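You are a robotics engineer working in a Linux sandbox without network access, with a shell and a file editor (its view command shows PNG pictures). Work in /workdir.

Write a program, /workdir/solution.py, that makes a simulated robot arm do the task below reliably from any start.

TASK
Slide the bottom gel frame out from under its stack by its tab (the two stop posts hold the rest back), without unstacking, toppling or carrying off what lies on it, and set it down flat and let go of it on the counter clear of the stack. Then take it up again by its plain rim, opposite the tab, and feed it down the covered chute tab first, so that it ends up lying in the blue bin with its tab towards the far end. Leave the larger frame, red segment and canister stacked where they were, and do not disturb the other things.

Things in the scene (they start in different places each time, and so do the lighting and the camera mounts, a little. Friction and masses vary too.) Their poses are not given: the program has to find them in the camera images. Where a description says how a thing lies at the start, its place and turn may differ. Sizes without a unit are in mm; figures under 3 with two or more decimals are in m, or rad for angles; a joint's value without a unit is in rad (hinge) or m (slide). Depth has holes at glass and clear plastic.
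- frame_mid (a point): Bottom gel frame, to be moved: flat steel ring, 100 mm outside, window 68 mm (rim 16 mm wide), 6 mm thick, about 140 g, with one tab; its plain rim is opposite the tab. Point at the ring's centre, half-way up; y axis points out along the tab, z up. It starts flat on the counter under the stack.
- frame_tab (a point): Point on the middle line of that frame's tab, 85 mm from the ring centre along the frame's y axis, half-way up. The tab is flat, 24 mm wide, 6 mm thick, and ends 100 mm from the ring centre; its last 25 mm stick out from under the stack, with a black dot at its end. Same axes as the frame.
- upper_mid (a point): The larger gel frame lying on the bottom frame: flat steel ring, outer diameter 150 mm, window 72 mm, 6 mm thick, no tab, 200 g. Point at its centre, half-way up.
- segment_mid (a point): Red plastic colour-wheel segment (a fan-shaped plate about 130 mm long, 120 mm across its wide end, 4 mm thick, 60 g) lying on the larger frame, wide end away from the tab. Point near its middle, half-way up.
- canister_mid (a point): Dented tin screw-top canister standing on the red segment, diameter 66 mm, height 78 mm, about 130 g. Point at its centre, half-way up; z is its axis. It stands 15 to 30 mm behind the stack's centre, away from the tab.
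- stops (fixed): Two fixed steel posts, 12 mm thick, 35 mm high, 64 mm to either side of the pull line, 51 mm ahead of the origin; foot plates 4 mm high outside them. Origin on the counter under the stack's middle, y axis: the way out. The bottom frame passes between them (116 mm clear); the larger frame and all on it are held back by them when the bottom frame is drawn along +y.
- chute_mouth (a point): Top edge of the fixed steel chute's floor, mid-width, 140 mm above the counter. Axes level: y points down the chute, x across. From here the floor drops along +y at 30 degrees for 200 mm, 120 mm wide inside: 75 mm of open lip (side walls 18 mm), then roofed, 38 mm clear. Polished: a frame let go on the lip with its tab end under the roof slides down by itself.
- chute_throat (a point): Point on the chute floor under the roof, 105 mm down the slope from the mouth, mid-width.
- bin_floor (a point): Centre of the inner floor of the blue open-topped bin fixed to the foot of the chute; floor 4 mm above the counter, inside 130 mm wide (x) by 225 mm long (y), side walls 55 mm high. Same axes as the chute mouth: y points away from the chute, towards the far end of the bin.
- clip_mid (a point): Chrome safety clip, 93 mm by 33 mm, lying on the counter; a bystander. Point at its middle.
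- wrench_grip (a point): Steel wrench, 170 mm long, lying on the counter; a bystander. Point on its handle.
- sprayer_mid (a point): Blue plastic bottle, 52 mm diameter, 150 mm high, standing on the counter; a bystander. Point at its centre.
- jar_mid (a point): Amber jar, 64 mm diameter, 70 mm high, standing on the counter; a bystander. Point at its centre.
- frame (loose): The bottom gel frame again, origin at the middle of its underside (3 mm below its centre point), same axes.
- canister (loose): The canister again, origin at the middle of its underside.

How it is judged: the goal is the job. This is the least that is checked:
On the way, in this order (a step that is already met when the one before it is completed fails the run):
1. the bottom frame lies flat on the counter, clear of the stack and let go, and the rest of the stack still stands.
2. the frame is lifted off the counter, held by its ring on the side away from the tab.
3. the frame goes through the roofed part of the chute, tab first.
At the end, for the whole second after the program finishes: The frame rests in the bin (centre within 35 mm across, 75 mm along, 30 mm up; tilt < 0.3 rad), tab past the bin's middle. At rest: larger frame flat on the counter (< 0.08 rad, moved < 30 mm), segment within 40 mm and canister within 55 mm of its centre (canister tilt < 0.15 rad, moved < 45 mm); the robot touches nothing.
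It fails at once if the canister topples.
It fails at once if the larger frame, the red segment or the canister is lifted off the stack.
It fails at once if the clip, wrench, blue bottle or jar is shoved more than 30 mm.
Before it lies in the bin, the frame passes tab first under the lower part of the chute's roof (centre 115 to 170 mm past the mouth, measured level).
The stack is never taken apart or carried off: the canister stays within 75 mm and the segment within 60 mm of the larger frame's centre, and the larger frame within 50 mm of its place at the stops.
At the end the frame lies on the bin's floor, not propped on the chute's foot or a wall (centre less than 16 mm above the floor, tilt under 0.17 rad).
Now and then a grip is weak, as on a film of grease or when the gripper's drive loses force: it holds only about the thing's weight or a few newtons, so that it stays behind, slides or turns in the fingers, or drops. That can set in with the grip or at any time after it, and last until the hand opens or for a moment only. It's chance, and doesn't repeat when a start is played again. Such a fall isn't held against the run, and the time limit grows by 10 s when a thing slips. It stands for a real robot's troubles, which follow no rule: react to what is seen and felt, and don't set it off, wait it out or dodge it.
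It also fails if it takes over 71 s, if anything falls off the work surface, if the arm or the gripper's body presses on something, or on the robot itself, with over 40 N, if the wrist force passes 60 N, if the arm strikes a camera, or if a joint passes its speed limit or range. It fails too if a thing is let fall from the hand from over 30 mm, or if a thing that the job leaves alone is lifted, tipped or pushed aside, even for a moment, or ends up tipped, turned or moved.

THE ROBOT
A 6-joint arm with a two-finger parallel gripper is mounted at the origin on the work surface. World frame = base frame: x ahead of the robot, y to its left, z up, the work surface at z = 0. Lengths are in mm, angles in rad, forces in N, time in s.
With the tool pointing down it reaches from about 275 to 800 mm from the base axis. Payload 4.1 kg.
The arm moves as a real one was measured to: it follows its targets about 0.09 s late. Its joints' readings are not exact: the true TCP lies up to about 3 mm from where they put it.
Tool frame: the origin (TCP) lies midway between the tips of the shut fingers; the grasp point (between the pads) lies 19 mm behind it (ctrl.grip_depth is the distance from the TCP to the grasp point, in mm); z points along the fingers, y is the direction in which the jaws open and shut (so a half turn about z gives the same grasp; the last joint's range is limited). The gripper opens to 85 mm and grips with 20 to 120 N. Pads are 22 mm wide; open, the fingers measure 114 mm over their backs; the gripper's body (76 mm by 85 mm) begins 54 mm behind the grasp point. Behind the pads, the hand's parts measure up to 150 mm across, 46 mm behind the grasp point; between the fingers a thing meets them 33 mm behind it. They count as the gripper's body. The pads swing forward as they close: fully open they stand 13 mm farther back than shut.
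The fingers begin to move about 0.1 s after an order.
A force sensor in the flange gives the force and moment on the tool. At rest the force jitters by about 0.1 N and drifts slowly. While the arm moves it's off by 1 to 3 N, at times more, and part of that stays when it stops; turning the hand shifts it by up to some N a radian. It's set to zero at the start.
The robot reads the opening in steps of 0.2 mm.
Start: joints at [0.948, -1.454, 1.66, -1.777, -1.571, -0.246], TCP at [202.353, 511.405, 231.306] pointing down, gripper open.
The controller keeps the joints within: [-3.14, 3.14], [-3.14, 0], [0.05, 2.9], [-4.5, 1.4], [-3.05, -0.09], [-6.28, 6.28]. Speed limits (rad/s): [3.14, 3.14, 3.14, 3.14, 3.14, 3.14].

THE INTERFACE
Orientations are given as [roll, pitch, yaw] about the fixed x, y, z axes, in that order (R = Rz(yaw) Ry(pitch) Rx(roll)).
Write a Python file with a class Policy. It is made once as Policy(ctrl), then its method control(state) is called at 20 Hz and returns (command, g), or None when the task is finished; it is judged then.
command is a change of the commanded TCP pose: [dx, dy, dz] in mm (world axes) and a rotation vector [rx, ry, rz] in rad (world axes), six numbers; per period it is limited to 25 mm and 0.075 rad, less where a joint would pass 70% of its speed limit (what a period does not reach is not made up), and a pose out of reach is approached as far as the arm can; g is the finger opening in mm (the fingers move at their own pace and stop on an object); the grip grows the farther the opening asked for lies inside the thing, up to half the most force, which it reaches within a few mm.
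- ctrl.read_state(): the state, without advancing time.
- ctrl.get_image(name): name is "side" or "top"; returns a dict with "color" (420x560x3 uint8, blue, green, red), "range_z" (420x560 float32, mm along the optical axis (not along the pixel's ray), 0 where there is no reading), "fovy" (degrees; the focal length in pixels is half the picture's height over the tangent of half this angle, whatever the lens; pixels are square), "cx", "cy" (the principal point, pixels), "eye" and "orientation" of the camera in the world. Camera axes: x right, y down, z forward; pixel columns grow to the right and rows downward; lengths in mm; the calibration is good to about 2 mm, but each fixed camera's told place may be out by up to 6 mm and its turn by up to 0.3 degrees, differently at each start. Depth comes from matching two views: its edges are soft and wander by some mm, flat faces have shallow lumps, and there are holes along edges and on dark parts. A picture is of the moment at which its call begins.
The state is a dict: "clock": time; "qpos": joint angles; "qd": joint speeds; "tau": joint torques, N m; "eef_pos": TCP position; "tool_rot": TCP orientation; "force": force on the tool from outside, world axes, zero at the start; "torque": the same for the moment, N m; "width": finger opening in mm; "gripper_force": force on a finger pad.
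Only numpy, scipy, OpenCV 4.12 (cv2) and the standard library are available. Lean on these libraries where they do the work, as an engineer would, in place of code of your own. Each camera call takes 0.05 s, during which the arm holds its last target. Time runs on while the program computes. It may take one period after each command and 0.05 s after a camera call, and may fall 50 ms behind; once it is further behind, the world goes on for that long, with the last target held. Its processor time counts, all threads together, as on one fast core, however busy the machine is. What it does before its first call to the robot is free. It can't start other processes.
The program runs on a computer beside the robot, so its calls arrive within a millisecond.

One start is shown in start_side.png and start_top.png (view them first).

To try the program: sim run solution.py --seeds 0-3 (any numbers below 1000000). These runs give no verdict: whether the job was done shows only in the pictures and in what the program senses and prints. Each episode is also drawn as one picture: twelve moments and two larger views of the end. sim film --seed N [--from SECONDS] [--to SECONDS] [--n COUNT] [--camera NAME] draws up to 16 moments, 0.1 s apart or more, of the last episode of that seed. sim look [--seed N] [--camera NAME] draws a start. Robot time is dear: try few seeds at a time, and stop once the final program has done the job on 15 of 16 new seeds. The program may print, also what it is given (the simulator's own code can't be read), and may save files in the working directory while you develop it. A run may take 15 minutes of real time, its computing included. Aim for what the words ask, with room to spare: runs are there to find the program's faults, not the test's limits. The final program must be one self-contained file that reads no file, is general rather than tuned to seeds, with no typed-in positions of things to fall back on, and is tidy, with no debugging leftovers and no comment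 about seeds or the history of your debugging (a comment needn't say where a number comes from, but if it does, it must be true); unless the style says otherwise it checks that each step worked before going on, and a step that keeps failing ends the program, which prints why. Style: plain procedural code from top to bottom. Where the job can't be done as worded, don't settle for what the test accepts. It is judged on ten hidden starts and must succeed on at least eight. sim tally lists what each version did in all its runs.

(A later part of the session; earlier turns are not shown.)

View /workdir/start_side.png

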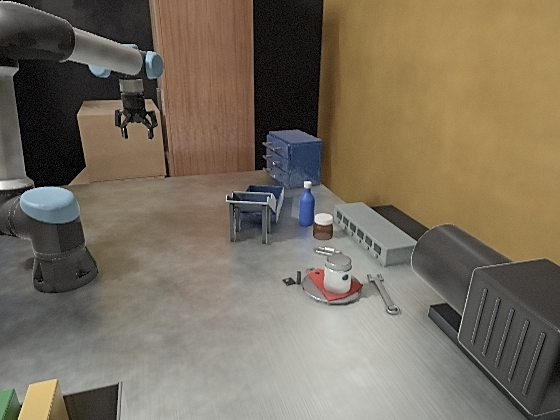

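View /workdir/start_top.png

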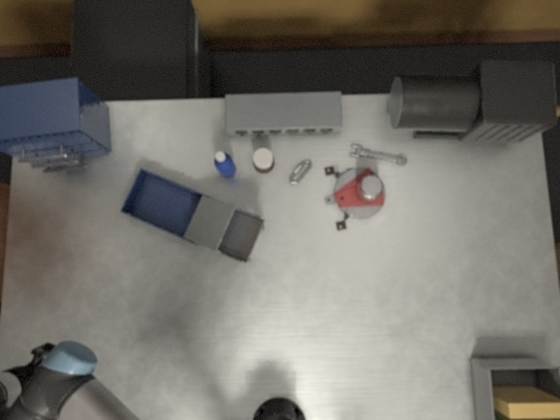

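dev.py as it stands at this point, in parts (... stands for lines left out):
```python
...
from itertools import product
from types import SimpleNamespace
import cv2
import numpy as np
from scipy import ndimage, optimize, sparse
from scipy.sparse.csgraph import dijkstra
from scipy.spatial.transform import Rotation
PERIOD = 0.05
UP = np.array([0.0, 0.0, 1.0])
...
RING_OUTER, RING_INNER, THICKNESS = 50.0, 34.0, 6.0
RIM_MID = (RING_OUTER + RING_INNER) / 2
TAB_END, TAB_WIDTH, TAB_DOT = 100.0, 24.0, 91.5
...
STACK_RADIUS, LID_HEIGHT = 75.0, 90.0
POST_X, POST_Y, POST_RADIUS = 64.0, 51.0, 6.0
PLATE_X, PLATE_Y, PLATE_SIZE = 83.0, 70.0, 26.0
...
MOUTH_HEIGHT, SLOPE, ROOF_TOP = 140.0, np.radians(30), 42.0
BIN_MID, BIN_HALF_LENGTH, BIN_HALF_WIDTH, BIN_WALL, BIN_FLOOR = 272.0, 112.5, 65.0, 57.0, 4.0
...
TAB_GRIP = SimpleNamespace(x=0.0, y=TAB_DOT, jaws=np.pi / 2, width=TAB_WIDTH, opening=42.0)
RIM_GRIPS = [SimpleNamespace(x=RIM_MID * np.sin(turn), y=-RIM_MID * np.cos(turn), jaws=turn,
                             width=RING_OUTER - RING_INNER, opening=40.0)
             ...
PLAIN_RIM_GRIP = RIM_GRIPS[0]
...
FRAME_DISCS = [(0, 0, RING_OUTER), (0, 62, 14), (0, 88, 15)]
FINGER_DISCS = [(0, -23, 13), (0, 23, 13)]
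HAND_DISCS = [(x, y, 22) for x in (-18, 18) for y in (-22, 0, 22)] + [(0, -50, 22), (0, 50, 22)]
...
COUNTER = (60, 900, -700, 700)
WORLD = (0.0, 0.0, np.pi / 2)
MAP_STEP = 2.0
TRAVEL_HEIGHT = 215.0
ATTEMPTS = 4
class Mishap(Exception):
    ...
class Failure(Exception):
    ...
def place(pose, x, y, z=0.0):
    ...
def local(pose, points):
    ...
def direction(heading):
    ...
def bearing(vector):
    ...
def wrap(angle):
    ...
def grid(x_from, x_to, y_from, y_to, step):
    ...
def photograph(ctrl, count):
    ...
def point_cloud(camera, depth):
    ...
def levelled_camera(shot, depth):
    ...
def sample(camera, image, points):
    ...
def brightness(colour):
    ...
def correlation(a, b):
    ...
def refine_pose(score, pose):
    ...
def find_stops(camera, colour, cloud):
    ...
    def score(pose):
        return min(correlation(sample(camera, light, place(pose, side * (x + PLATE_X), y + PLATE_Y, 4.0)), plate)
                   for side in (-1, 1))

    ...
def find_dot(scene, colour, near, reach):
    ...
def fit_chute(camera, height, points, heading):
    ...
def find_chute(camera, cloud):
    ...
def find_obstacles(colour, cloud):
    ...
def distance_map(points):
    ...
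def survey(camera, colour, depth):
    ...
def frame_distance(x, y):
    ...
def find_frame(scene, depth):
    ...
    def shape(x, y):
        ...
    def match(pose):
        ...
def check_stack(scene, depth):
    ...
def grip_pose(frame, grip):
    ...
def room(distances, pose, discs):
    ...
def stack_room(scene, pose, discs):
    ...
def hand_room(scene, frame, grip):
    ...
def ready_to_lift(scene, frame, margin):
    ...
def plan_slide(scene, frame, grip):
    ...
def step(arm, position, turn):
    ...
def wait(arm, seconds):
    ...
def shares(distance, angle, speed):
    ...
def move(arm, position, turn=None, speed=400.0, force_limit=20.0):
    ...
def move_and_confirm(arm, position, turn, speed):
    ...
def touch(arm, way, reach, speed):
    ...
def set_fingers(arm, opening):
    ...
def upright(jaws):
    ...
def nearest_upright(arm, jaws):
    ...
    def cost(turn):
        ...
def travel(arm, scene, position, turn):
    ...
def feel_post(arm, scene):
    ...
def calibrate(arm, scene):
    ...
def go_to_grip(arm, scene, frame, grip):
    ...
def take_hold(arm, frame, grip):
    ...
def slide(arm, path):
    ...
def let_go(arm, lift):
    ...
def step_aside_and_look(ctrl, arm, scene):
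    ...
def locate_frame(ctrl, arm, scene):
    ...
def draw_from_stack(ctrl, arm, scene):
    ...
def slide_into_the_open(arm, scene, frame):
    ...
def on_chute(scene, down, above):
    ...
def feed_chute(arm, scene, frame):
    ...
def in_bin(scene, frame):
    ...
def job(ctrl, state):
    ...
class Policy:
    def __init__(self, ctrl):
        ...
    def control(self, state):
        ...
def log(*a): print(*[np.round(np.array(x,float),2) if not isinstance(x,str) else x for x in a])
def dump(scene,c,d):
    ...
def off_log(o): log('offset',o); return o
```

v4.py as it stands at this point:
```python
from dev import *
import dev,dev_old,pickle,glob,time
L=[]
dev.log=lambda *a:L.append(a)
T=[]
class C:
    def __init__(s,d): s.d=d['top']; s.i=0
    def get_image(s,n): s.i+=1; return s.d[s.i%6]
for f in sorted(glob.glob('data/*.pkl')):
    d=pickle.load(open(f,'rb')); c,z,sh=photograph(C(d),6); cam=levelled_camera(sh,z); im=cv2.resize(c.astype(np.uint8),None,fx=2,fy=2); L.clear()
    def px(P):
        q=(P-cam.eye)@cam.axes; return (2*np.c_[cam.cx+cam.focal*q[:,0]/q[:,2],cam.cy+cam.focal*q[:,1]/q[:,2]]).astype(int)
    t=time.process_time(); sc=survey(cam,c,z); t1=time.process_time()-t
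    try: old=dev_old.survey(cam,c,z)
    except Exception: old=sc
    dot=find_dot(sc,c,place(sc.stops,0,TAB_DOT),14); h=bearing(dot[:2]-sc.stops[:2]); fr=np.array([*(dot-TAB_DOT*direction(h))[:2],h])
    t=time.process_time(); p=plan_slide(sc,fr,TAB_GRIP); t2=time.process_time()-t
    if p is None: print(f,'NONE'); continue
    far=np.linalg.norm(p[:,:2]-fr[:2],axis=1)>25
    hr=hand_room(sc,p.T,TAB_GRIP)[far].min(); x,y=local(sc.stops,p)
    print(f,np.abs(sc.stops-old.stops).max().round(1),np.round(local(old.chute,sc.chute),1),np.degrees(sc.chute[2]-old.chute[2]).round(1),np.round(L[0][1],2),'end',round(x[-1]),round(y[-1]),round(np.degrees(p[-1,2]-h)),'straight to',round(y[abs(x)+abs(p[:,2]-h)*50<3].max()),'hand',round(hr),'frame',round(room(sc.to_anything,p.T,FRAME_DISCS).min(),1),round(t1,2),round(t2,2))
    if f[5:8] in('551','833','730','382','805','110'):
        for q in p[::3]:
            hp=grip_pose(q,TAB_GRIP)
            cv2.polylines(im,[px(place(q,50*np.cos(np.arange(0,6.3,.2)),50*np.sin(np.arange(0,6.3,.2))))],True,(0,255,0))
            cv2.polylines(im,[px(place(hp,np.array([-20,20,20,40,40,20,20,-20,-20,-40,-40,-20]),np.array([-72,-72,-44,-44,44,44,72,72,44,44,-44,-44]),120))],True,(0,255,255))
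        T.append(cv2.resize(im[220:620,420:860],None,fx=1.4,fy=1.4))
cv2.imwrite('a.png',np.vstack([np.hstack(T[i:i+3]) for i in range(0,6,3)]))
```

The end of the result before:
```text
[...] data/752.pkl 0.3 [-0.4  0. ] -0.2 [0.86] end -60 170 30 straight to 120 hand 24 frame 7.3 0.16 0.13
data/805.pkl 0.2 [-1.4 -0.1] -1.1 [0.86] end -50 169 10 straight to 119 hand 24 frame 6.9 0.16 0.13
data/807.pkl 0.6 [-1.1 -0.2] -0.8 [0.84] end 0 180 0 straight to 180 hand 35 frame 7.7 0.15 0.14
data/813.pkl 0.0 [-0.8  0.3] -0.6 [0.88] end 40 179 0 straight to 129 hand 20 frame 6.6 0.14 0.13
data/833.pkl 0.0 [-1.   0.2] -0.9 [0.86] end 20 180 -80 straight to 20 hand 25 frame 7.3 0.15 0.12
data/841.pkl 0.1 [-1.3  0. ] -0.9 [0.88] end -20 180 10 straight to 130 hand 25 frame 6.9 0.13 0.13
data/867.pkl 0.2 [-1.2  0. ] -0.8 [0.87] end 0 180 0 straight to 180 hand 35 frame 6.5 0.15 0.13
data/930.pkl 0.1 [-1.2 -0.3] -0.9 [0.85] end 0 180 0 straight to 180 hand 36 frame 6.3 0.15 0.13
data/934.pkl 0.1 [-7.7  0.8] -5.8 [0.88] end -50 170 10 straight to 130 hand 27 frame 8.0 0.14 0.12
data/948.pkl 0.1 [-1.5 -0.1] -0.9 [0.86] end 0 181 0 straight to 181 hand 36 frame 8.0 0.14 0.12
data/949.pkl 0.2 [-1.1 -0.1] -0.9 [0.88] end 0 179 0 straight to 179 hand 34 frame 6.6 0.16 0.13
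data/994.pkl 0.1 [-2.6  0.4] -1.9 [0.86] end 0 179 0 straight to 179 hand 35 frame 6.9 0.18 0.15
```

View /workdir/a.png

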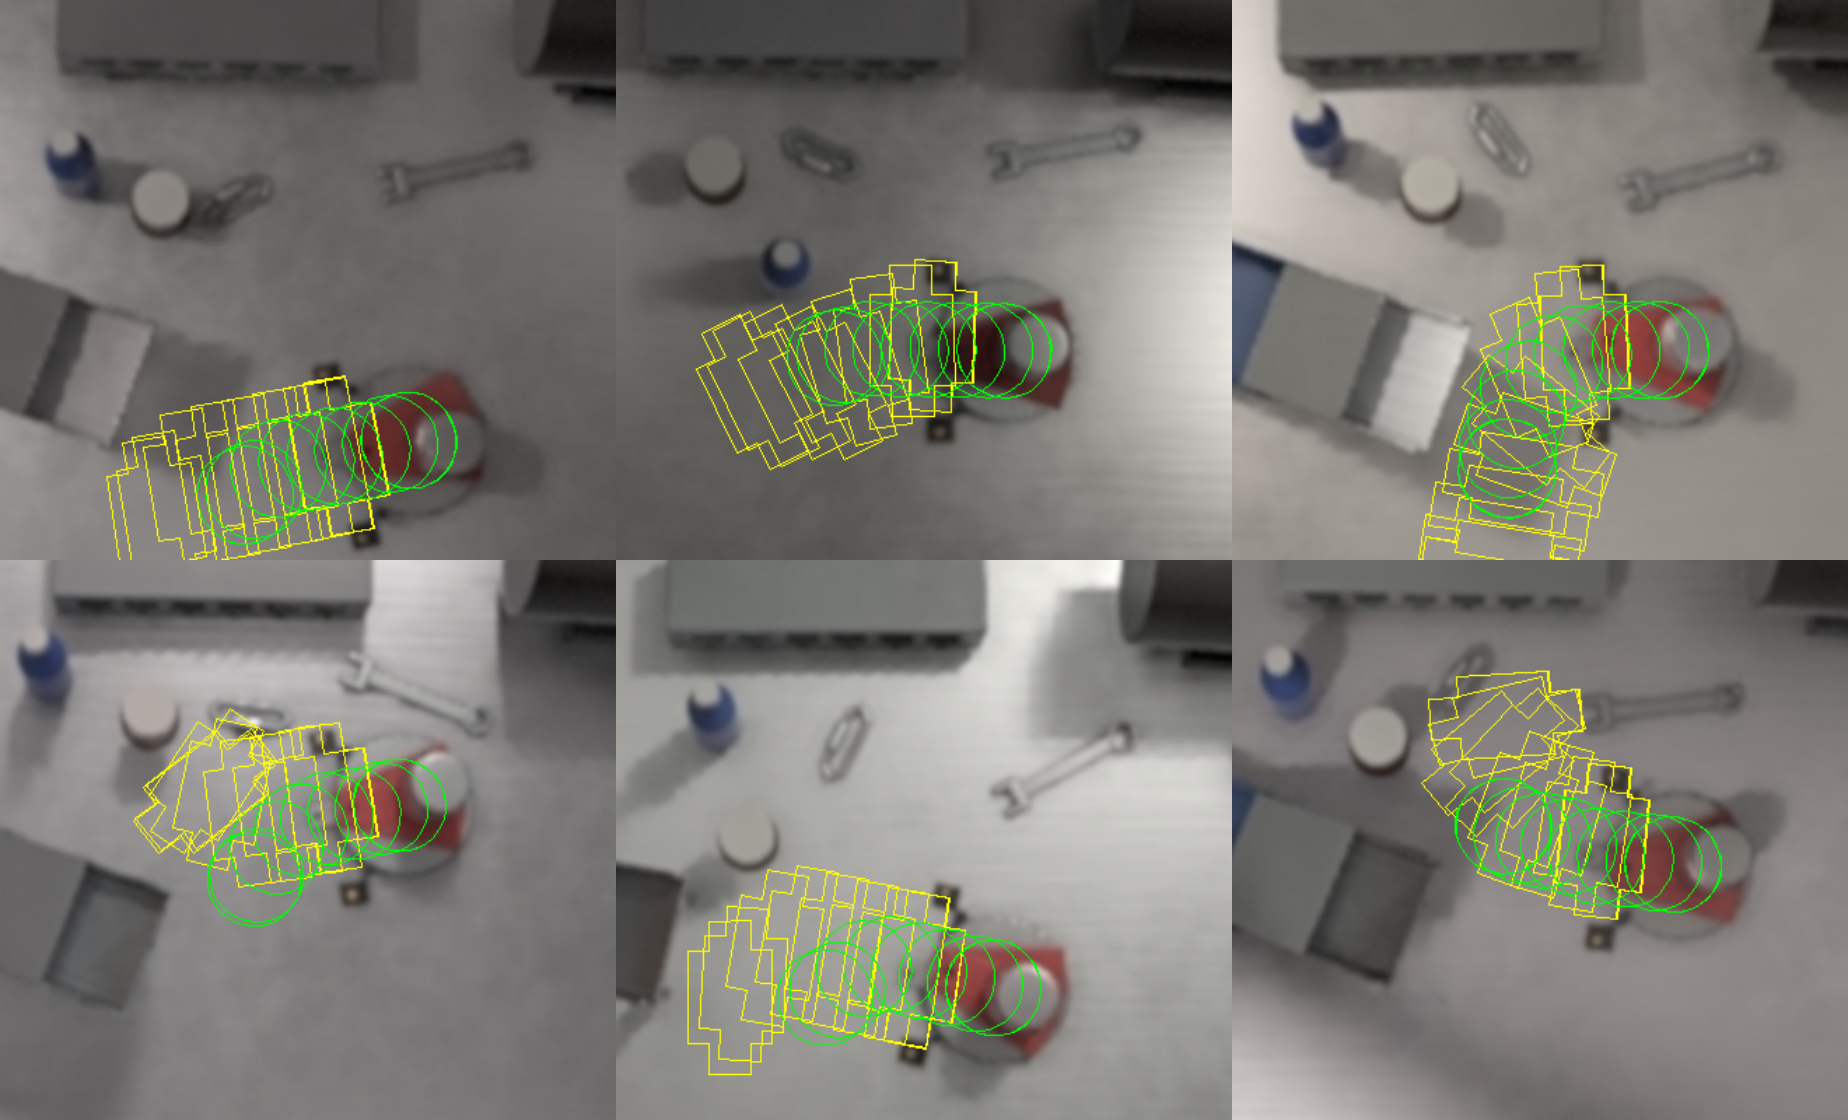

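```bash
cd /workdir; python3 - <<'E'
s=open('dev.py').read()
s=s.replace('''        return min(correlation(sample(camera, light, place(pose, side * (x + PLATE_X), y + PLATE_Y, 4.0)), plate)
                   for''','''        return sum(correlation(sample(camera, light, place(pose, side * (x + PLATE_X), y + PLATE_Y, 4.0)), plate)
                   for''')
open('dev.py','w').write(s)
E
cat > v5.py <<'E'
from dev import *
import dev,pickle,glob
dev.log=lambda *a:0
class C:
    def __init__(s,d): s.d=d['top']; s.i=0
    def get_image(s,n): s.i+=1; return s.d[s.i%6]
T=[]
for n in '934 994 682 000 002 005 597 382'.split():
    d=pickle.load(open('data/%s.pkl'%n,'rb')); c,z,sh=photograph(C(d),6); cam=levelled_camera(sh,z); sc=survey(cam,c,z); ch=sc.chute
    X,Y=grid(-100,100,-30,450,.5); t30=.577
    Z=np.where(Y<85,140-np.clip(Y,0,None)*t30+20,np.where(Y<190,187.3-Y*t30,57))
    t=np.dstack([sample(cam,c[...,k],place(ch,X,Y,Z)) for k in range(3)]); t=np.clip(t*150/np.median(t),0,255).astype(np.uint8)
    for xx in(-65,65,0): t[int((xx+100)*2),::4]=(0,255,255)
    for yy in(0,85,190,390): t[::6,int((yy+30)*2)]=(0,255,255)
    T.append(t)
cv2.imwrite('a.png',np.vstack([np.hstack(T[i:i+2]) for i in range(0,8,2)]))
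for f in sorted(glob.glob('data/*.pkl')):
    d=pickle.load(open(f,'rb')); c,z,sh=photograph(C(d),6); cam=levelled_camera(sh,z); sc=survey(cam,c,z)
    print(np.round(local(sc.stops,find_dot(sc,c,place(sc.stops,0,TAB_DOT),14)),1),end=' ')
E
python3 v5.py
```

View /workdir/a.png

```text
[ 1.5 91.4] [ 4.6 92.1] [ 0.3 90.9] [-0.2 92. ] [ 3.5 91.4] [ 3.1 90.9] [-3.7 92.5] [ 4.  91.5] [ 4.1 91.5] [-0.4 92.5] [ 4.4 90.7] [-2.  90.9] [ 3.  90.5] [-4.  91.9] [-5.5 90.1] [ 0.9 91.9] [-1.  90.5] [-4.9 90.5] [-3.4 92.3] [ 4.7 91.8] [ 3.6 90.1] [ 3.6 92.3] [-2.4 89.9] [ 5.2 91.9] [ 3.5 91.9] [-5. 91.] [-2.4 90.7] [ 1.7 90.8] [ 0. 91.] [ 3.4 92.3] [-0.9 91.1] [ 3.  91.8] [ 4.  92.3] [-1.5 92. ] [-4.5 90.9] [ 2.6 90.9]
```

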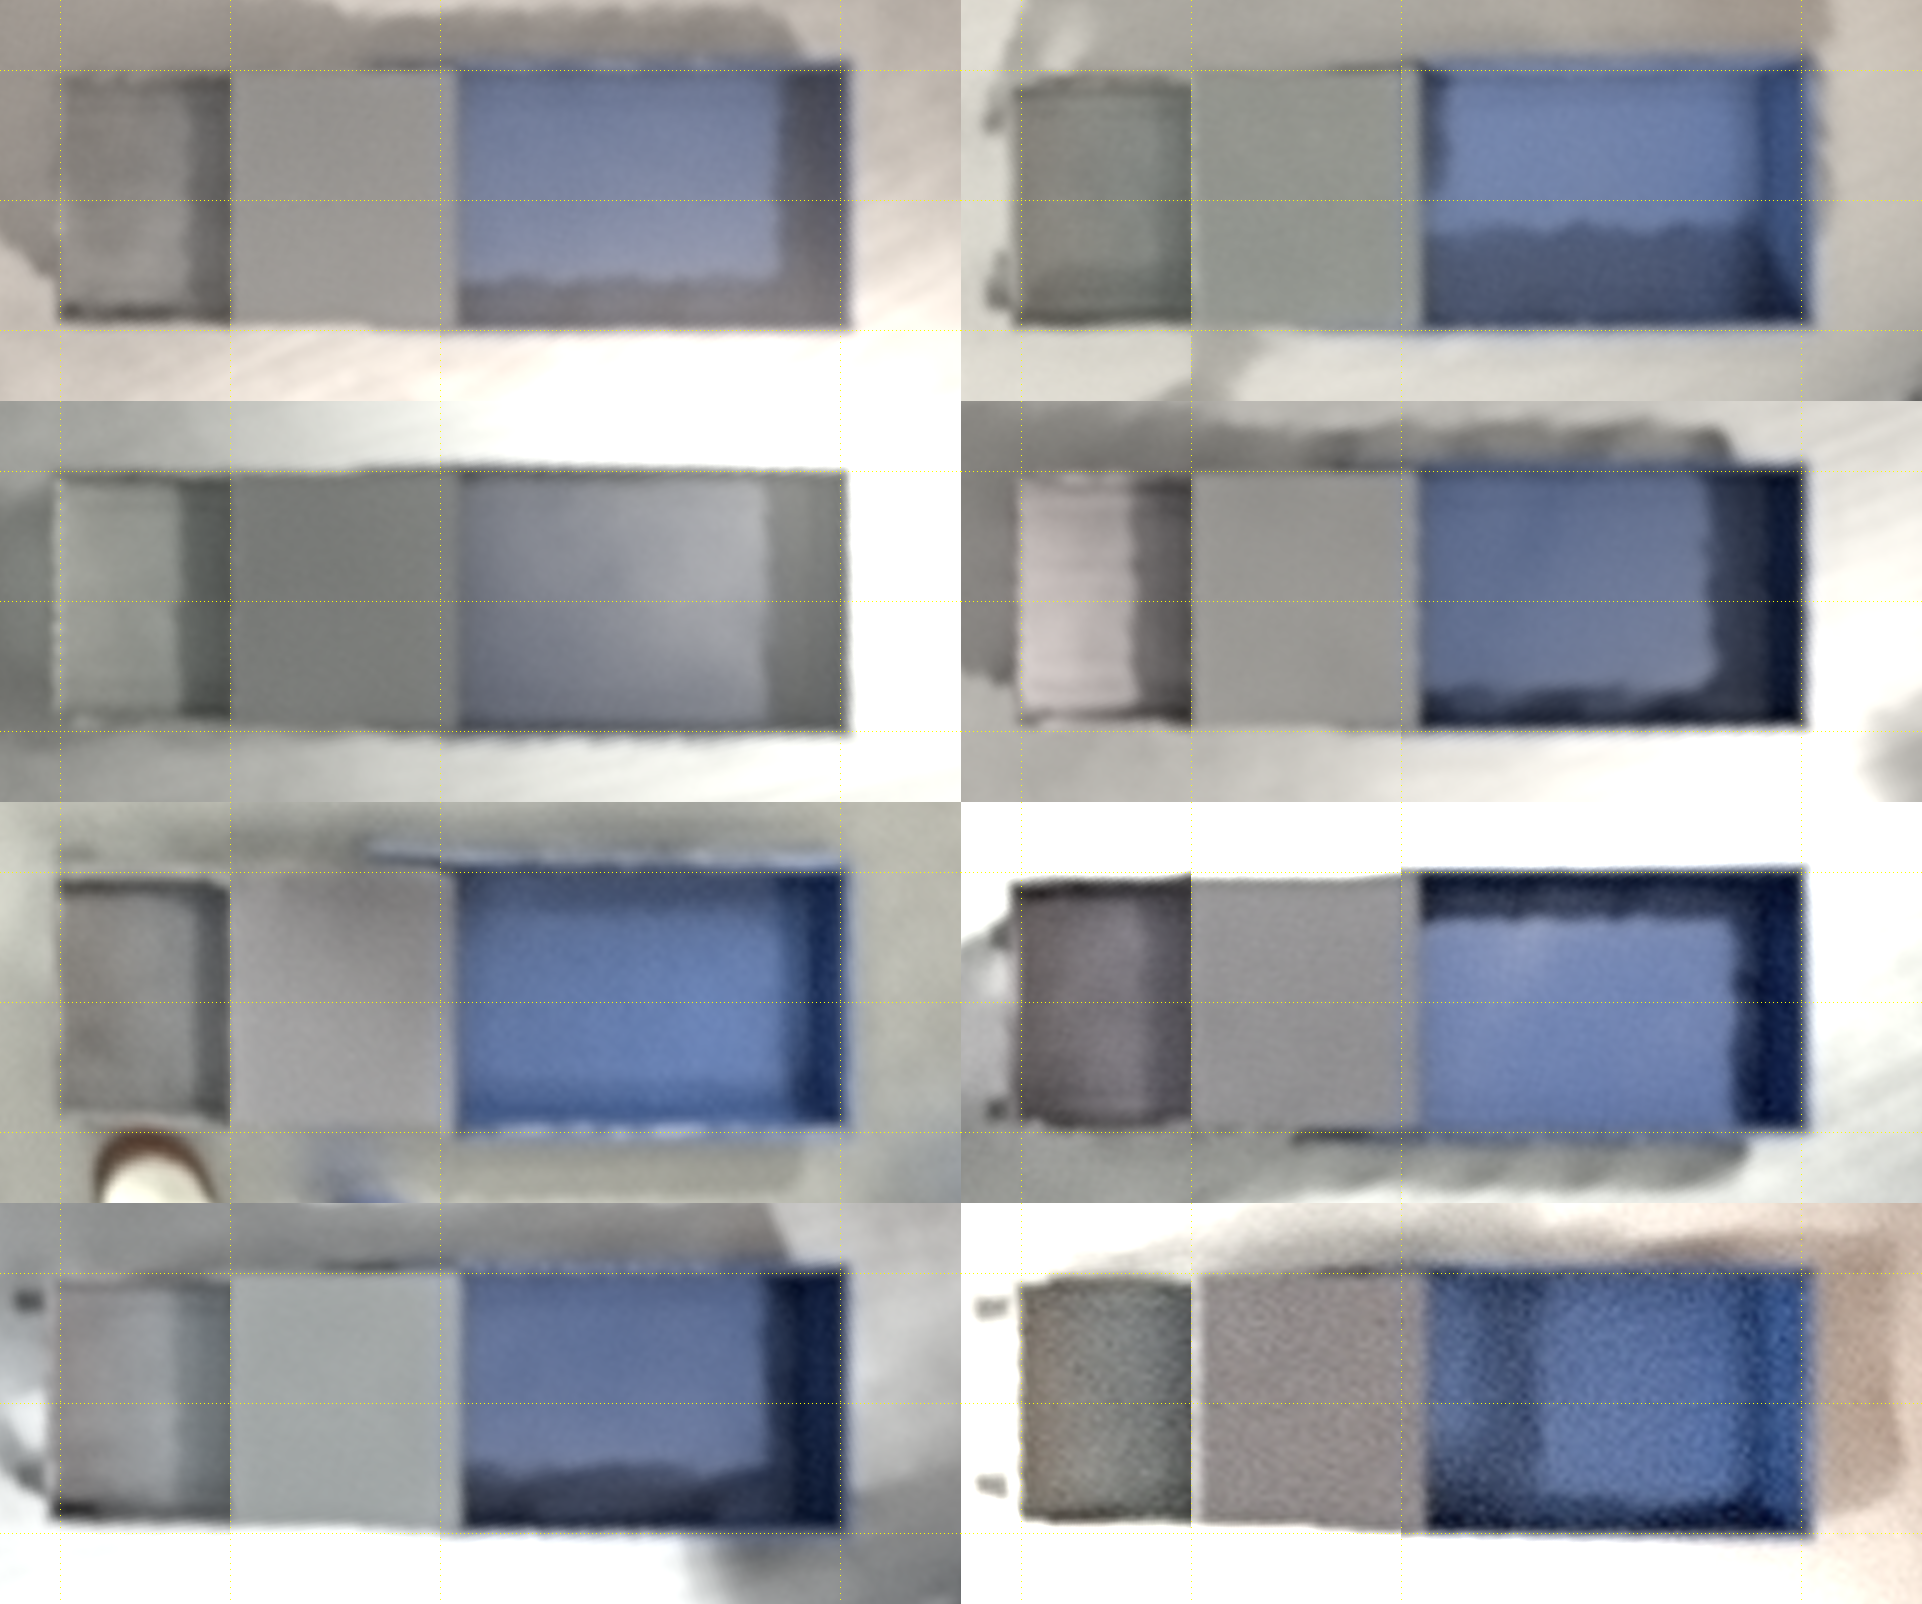

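```bash
cd /workdir; ls -tr --full-time data | tail -28 | awk '{print NR+11,$7,$9}' | grep -E -B1 -A1 "551|833|730|382|682"
```

```text
13 08:46:18.152844435 249.pkl
14 08:46:18.300844441 382.pkl
15 08:46:18.480844448 682.pkl
16 08:46:24.216844690 807.pkl
--
26 08:46:37.704845259 224.pkl
27 08:46:38.452845291 730.pkl
28 08:46:43.448845501 805.pkl
29 08:46:44.200845533 551.pkl
30 08:46:44.548845548 637.pkl
--
32 08:46:49.928845775 147.pkl
33 08:46:50.296845790 833.pkl
34 08:46:50.964845819 499.pkl
```

```bash
cd /workdir; rm -f d2/*; sim run dev.py --seeds 28-33; sim run dev.py --seeds 12-13
```

```text
seed 28: ran (33.78 s, 0.48 s of it while the program computed)
  peaks (forces smoothed over 0.04 s; joint_speed as a share of its limit): {'wrist_N': 11.96, 'joint_speed': 0.53}
  printed:
    chute [0.86]
    offset [ 4.22 -1.92  0.  ]
    chute [0.86]
    dot 3.64 [-5.   90.96]
    path [-49.98 169.6 ] 0.17 24.69 8.26
    hold 21.25 -0.57 58.54 11.72
      ! 13.17 23.12 20.0 [486.11 -58.5    2.43]
      ! 13.22 23.29 15.0 [486.92 -54.62   2.41]
      ! 13.27 23.29 14.0 [487.72 -50.67   2.37]
      ! 13.32 23.29 14.0 [488.57 -46.71   2.39]
      ! 13.37 23.29 14.0 [489.41 -42.68   2.37]
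      ! 13.42 23.29 14.0 [490.24 -38.61   2.37]
      ! 13.47 23.29 14.0 [491.1  -34.51   2.37]
      ! 13.52 23.29 14.0 [491.97 -30.41   2.37]
    lid 338.0 [ -8.57 -15.16] 88.39
    frame [446.67 -31.72   1.58] 0.85
    top 6.39 18.17
    hold 12.58 -0.44 59.27 24.52
    lip 2.34 12.58 29.37
    lid 337.0 [ -7.63 -15.48] 87.71
    frame [558.29 395.4    1.29] 0.83
    bin [ -3.65 284.96] -0.05 9.92
    The frame lies in the bin, tab towards the far end.
seed 29: ran (37.77 s, 0.52 s of it while the program computed)
  peaks (forces smoothed over 0.04 s; joint_speed as a share of its limit): {'wrist_N': 9.61, 'joint_speed': 0.54}
  printed:
    chute [0.88]
    offset [-1.94  0.63  0.  ]
    chute [0.88]
    dot 3.79 [-0.99 90.49]
    path [-119.99  158.99] 1.4 14.5 8.98
    hold 21.25 -0.5 58.58 12.44
    lid 363.0 [  8.59 -13.49] 87.93
    frame [402.14 -89.2    2.95] 0.84
    top 6.21 19.79
    hold 12.58 -0.37 59.16 26.55
    lip 2.54 12.58 33.75
    lid 366.0 [  8.62 -13.86] 88.22
    frame [569.56 233.36   0.96] 0.84
    bin [-12.87 277.18] -0.25 10.19
    The frame lies in the bin, tab towards the far end.
seed 30: ran (33.18 s, 0.48 s of it while the program computed)
  peaks (forces smoothed over 0.04 s; joint_speed as a share of its limit): {'wrist_N': 8.88, 'joint_speed': 0.57}
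  printed:
    chute [0.87]
    offset [4.12 2.6  0.  ]
    chute [0.87]
    dot 3.7 [ 4.74 91.77]
    path [-39.98 170.39] 0.0 23.72 8.44
    hold 21.25 -0.36 58.79 11.85
    lid 309.0 [  0.16 -11.97] 86.28
    frame [491.28 -84.72   1.77] 0.82
    top 6.77 17.95
    hold 12.58 -0.26 58.75 24.17
    lip 2.97 12.58 28.97
    lid 310.0 [  0.15 -12.84] 86.28
    frame [489.11 365.3    1.59] 0.83
    bin [  6.87 283.77] 0.08 9.77
    The frame lies in the bin, tab towards the far end.
seed 31: ran (34.92 s, 0.57 s of it while the program computed)
  peaks (forces smoothed over 0.04 s; joint_speed as a share of its limit): {'wrist_N': 7.82, 'joint_speed': 0.63}
  printed:
    chute [0.87]
    offset [-1.53  2.16  0.  ]
    chute [0.87]
    dot 2.81 [ 3.55 90.13]
    path [ -0.05 178.7 ] 0.0 43.92 9.46
    hold 21.25 -0.25 59.24 12.87
    lid 311.0 [ -5.75 -15.14] 88.75
    frame [ 525.58 -246.33    1.49] 0.84
    top 6.09 18.42
    hold 12.58 -0.09 58.99 24.58
    lip 1.73 12.58 30.42
    lid 315.0 [ -6.04 -15.02] 88.33
    frame [496.6  339.1    1.25] 0.84
    bin [ -7.51 269.42] -0.08 10.36
    The frame lies in the bin, tab towards the far end.
seed 32: ran (34.45 s, 0.5 s of it while the program computed)
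  peaks (forces smoothed over 0.04 s; joint_speed as a share of its limit): {'wrist_N': 10.99, 'joint_speed': 0.53}
  printed:
    chute [0.86]
    offset [ 0.12 -3.52 -0.  ]
    chute [0.86]
    dot 3.92 [-0.41 92.54]
    path [-50.   171.04] 0.35 21.06 9.05
    hold 21.25 -0.55 58.54 12.51
    lid 283.0 [ -1.52 -16.91] 88.43
    frame [437.53 -52.15   2.01] 0.83
    top 6.38 18.66
    hold 12.58 -0.4 59.22 24.83
    lip 2.78 12.58 30.08
    lid 278.0 [ -1.56 -16.72] 88.87
    frame [604.63 364.53   1.25] 0.82
    bin [ -3.52 288.59] -0.03 10.12
    The frame lies in the bin, tab towards the far end.
seed 33: ran (36.65 s, 0.5 s of it while the program computed)
  peaks (forces smoothed over 0.04 s; joint_speed as a share of its limit): {'wrist_N': 8.48, 'joint_speed': 0.56}
  printed:
    chute [0.87]
    offset [ 2.03 -0.41  0.  ]
    chute [0.87]
    dot 3.48 [ 0.54 91.05]
    path [ 20.   179.55] -1.4 22.05 8.8
    hold 21.25 -0.31 58.97 12.2
    lid 307.0 [  3.82 -20.9 ] 87.85
    frame [595.17 -97.18   0.08] 0.84
    top 5.57 19.4
    hold 12.58 -0.15 59.46 26.12
    lip 1.83 12.58 32.58
    lid 304.0 [  3.24 -20.76] 88.01
    frame [577.58 247.99   1.21] 0.84
    bin [ -6.81 270.5 ] 0.0 9.83
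    The frame lies in the bin, tab towards the far end.
seed 28 drawn, picture: /workdir/pics/film_62_28.png
seed 29 drawn, picture: /workdir/pics/film_62_29.png
seed 30 drawn, picture: /workdir/pics/film_62_30.png
seed 31 drawn, picture: /workdir/pics/film_62_31.png
seed 32 drawn, picture: /workdir/pics/film_62_32.png
seed 33 drawn, picture: /workdir/pics/film_62_33.png
6 run
seed 12: ran (34.04 s, 0.54 s of it while the program computed)
  peaks (forces smoothed over 0.04 s; joint_speed as a share of its limit): {'wrist_N': 10.21, 'joint_speed': 0.57}
  printed:
    chute [0.84]
    offset [3.54 0.94 0.  ]
    chute [0.84]
    dot 3.66 [ 3.   90.51]
    path [-10.03 179.06] 0.52 26.83 8.53
    hold 21.42 -0.47 58.76 11.98
    lid 310.0 [ -2.29 -11.04] 87.07
    frame [518.12 -65.24   2.06] 0.84
    top 6.82 17.68
    hold 12.58 -0.23 59.94 24.02
    lip 3.63 12.58 29.38
    lid 310.0 [ -2.15 -10.99] 86.85
    frame [481.4  489.78   1.29] 0.82
    bin [-13.24 266.69] -0.18 10.69
    The frame lies in the bin, tab towards the far end.
seed 13: ran (34.79 s, 0.44 s of it while the program computed)
  peaks (forces smoothed over 0.04 s; joint_speed as a share of its limit): {'wrist_N': 8.27, 'joint_speed': 0.56}
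  printed:
    chute [0.89]
    offset [ 0.97 -0.26  0.  ]
    chute [0.89]
    dot 2.84 [ 3.6  92.76]
    path [ 40.05 181.32] 0.17 20.8 8.88
    hold 21.25 -0.23 58.72 12.28
    lid 299.0 [ -3.61 -20.56] 87.72
    frame [639.71 -58.57   1.77] 0.83
    top 6.68 19.08
    hold 12.58 0.06 60.38 25.28
    lip 1.29 12.58 30.68
    lid 301.0 [ -4.26 -20.81] 87.85
    frame [523.5  335.66   1.2 ] 0.83
    bin [-13.89 287.36] -0.12 10.21
    The frame lies in the bin, tab towards the far end.
seed 12 drawn, picture: /workdir/pics/film_64_12.png
seed 13 drawn, picture: /workdir/pics/film_64_13.png
2 run
```

View /workdir/pics/film_62_29.png

```bash
cd /workdir; cat > v6.py <<'E'
from dev import *
import pickle,glob
T=[]
for f in sorted(glob.glob('d2/*_1.pkl'))[:8]:
    sc,c,d=pickle.load(open(f,'rb')); cam=sc.camera
    X,Y=grid(-110,110,-110,110,1.); W=place(sc.stops,X,Y,5.)
    T.append(np.vstack([np.clip(np.dstack([sample(cam,i[...,k],W) for k in range(3)])*1.3,0,255).astype(np.uint8) for i in(sc.colour,c)]))
cv2.imwrite('a.png',np.hstack(T))
E
python3 v6.py
```

View /workdir/a.png

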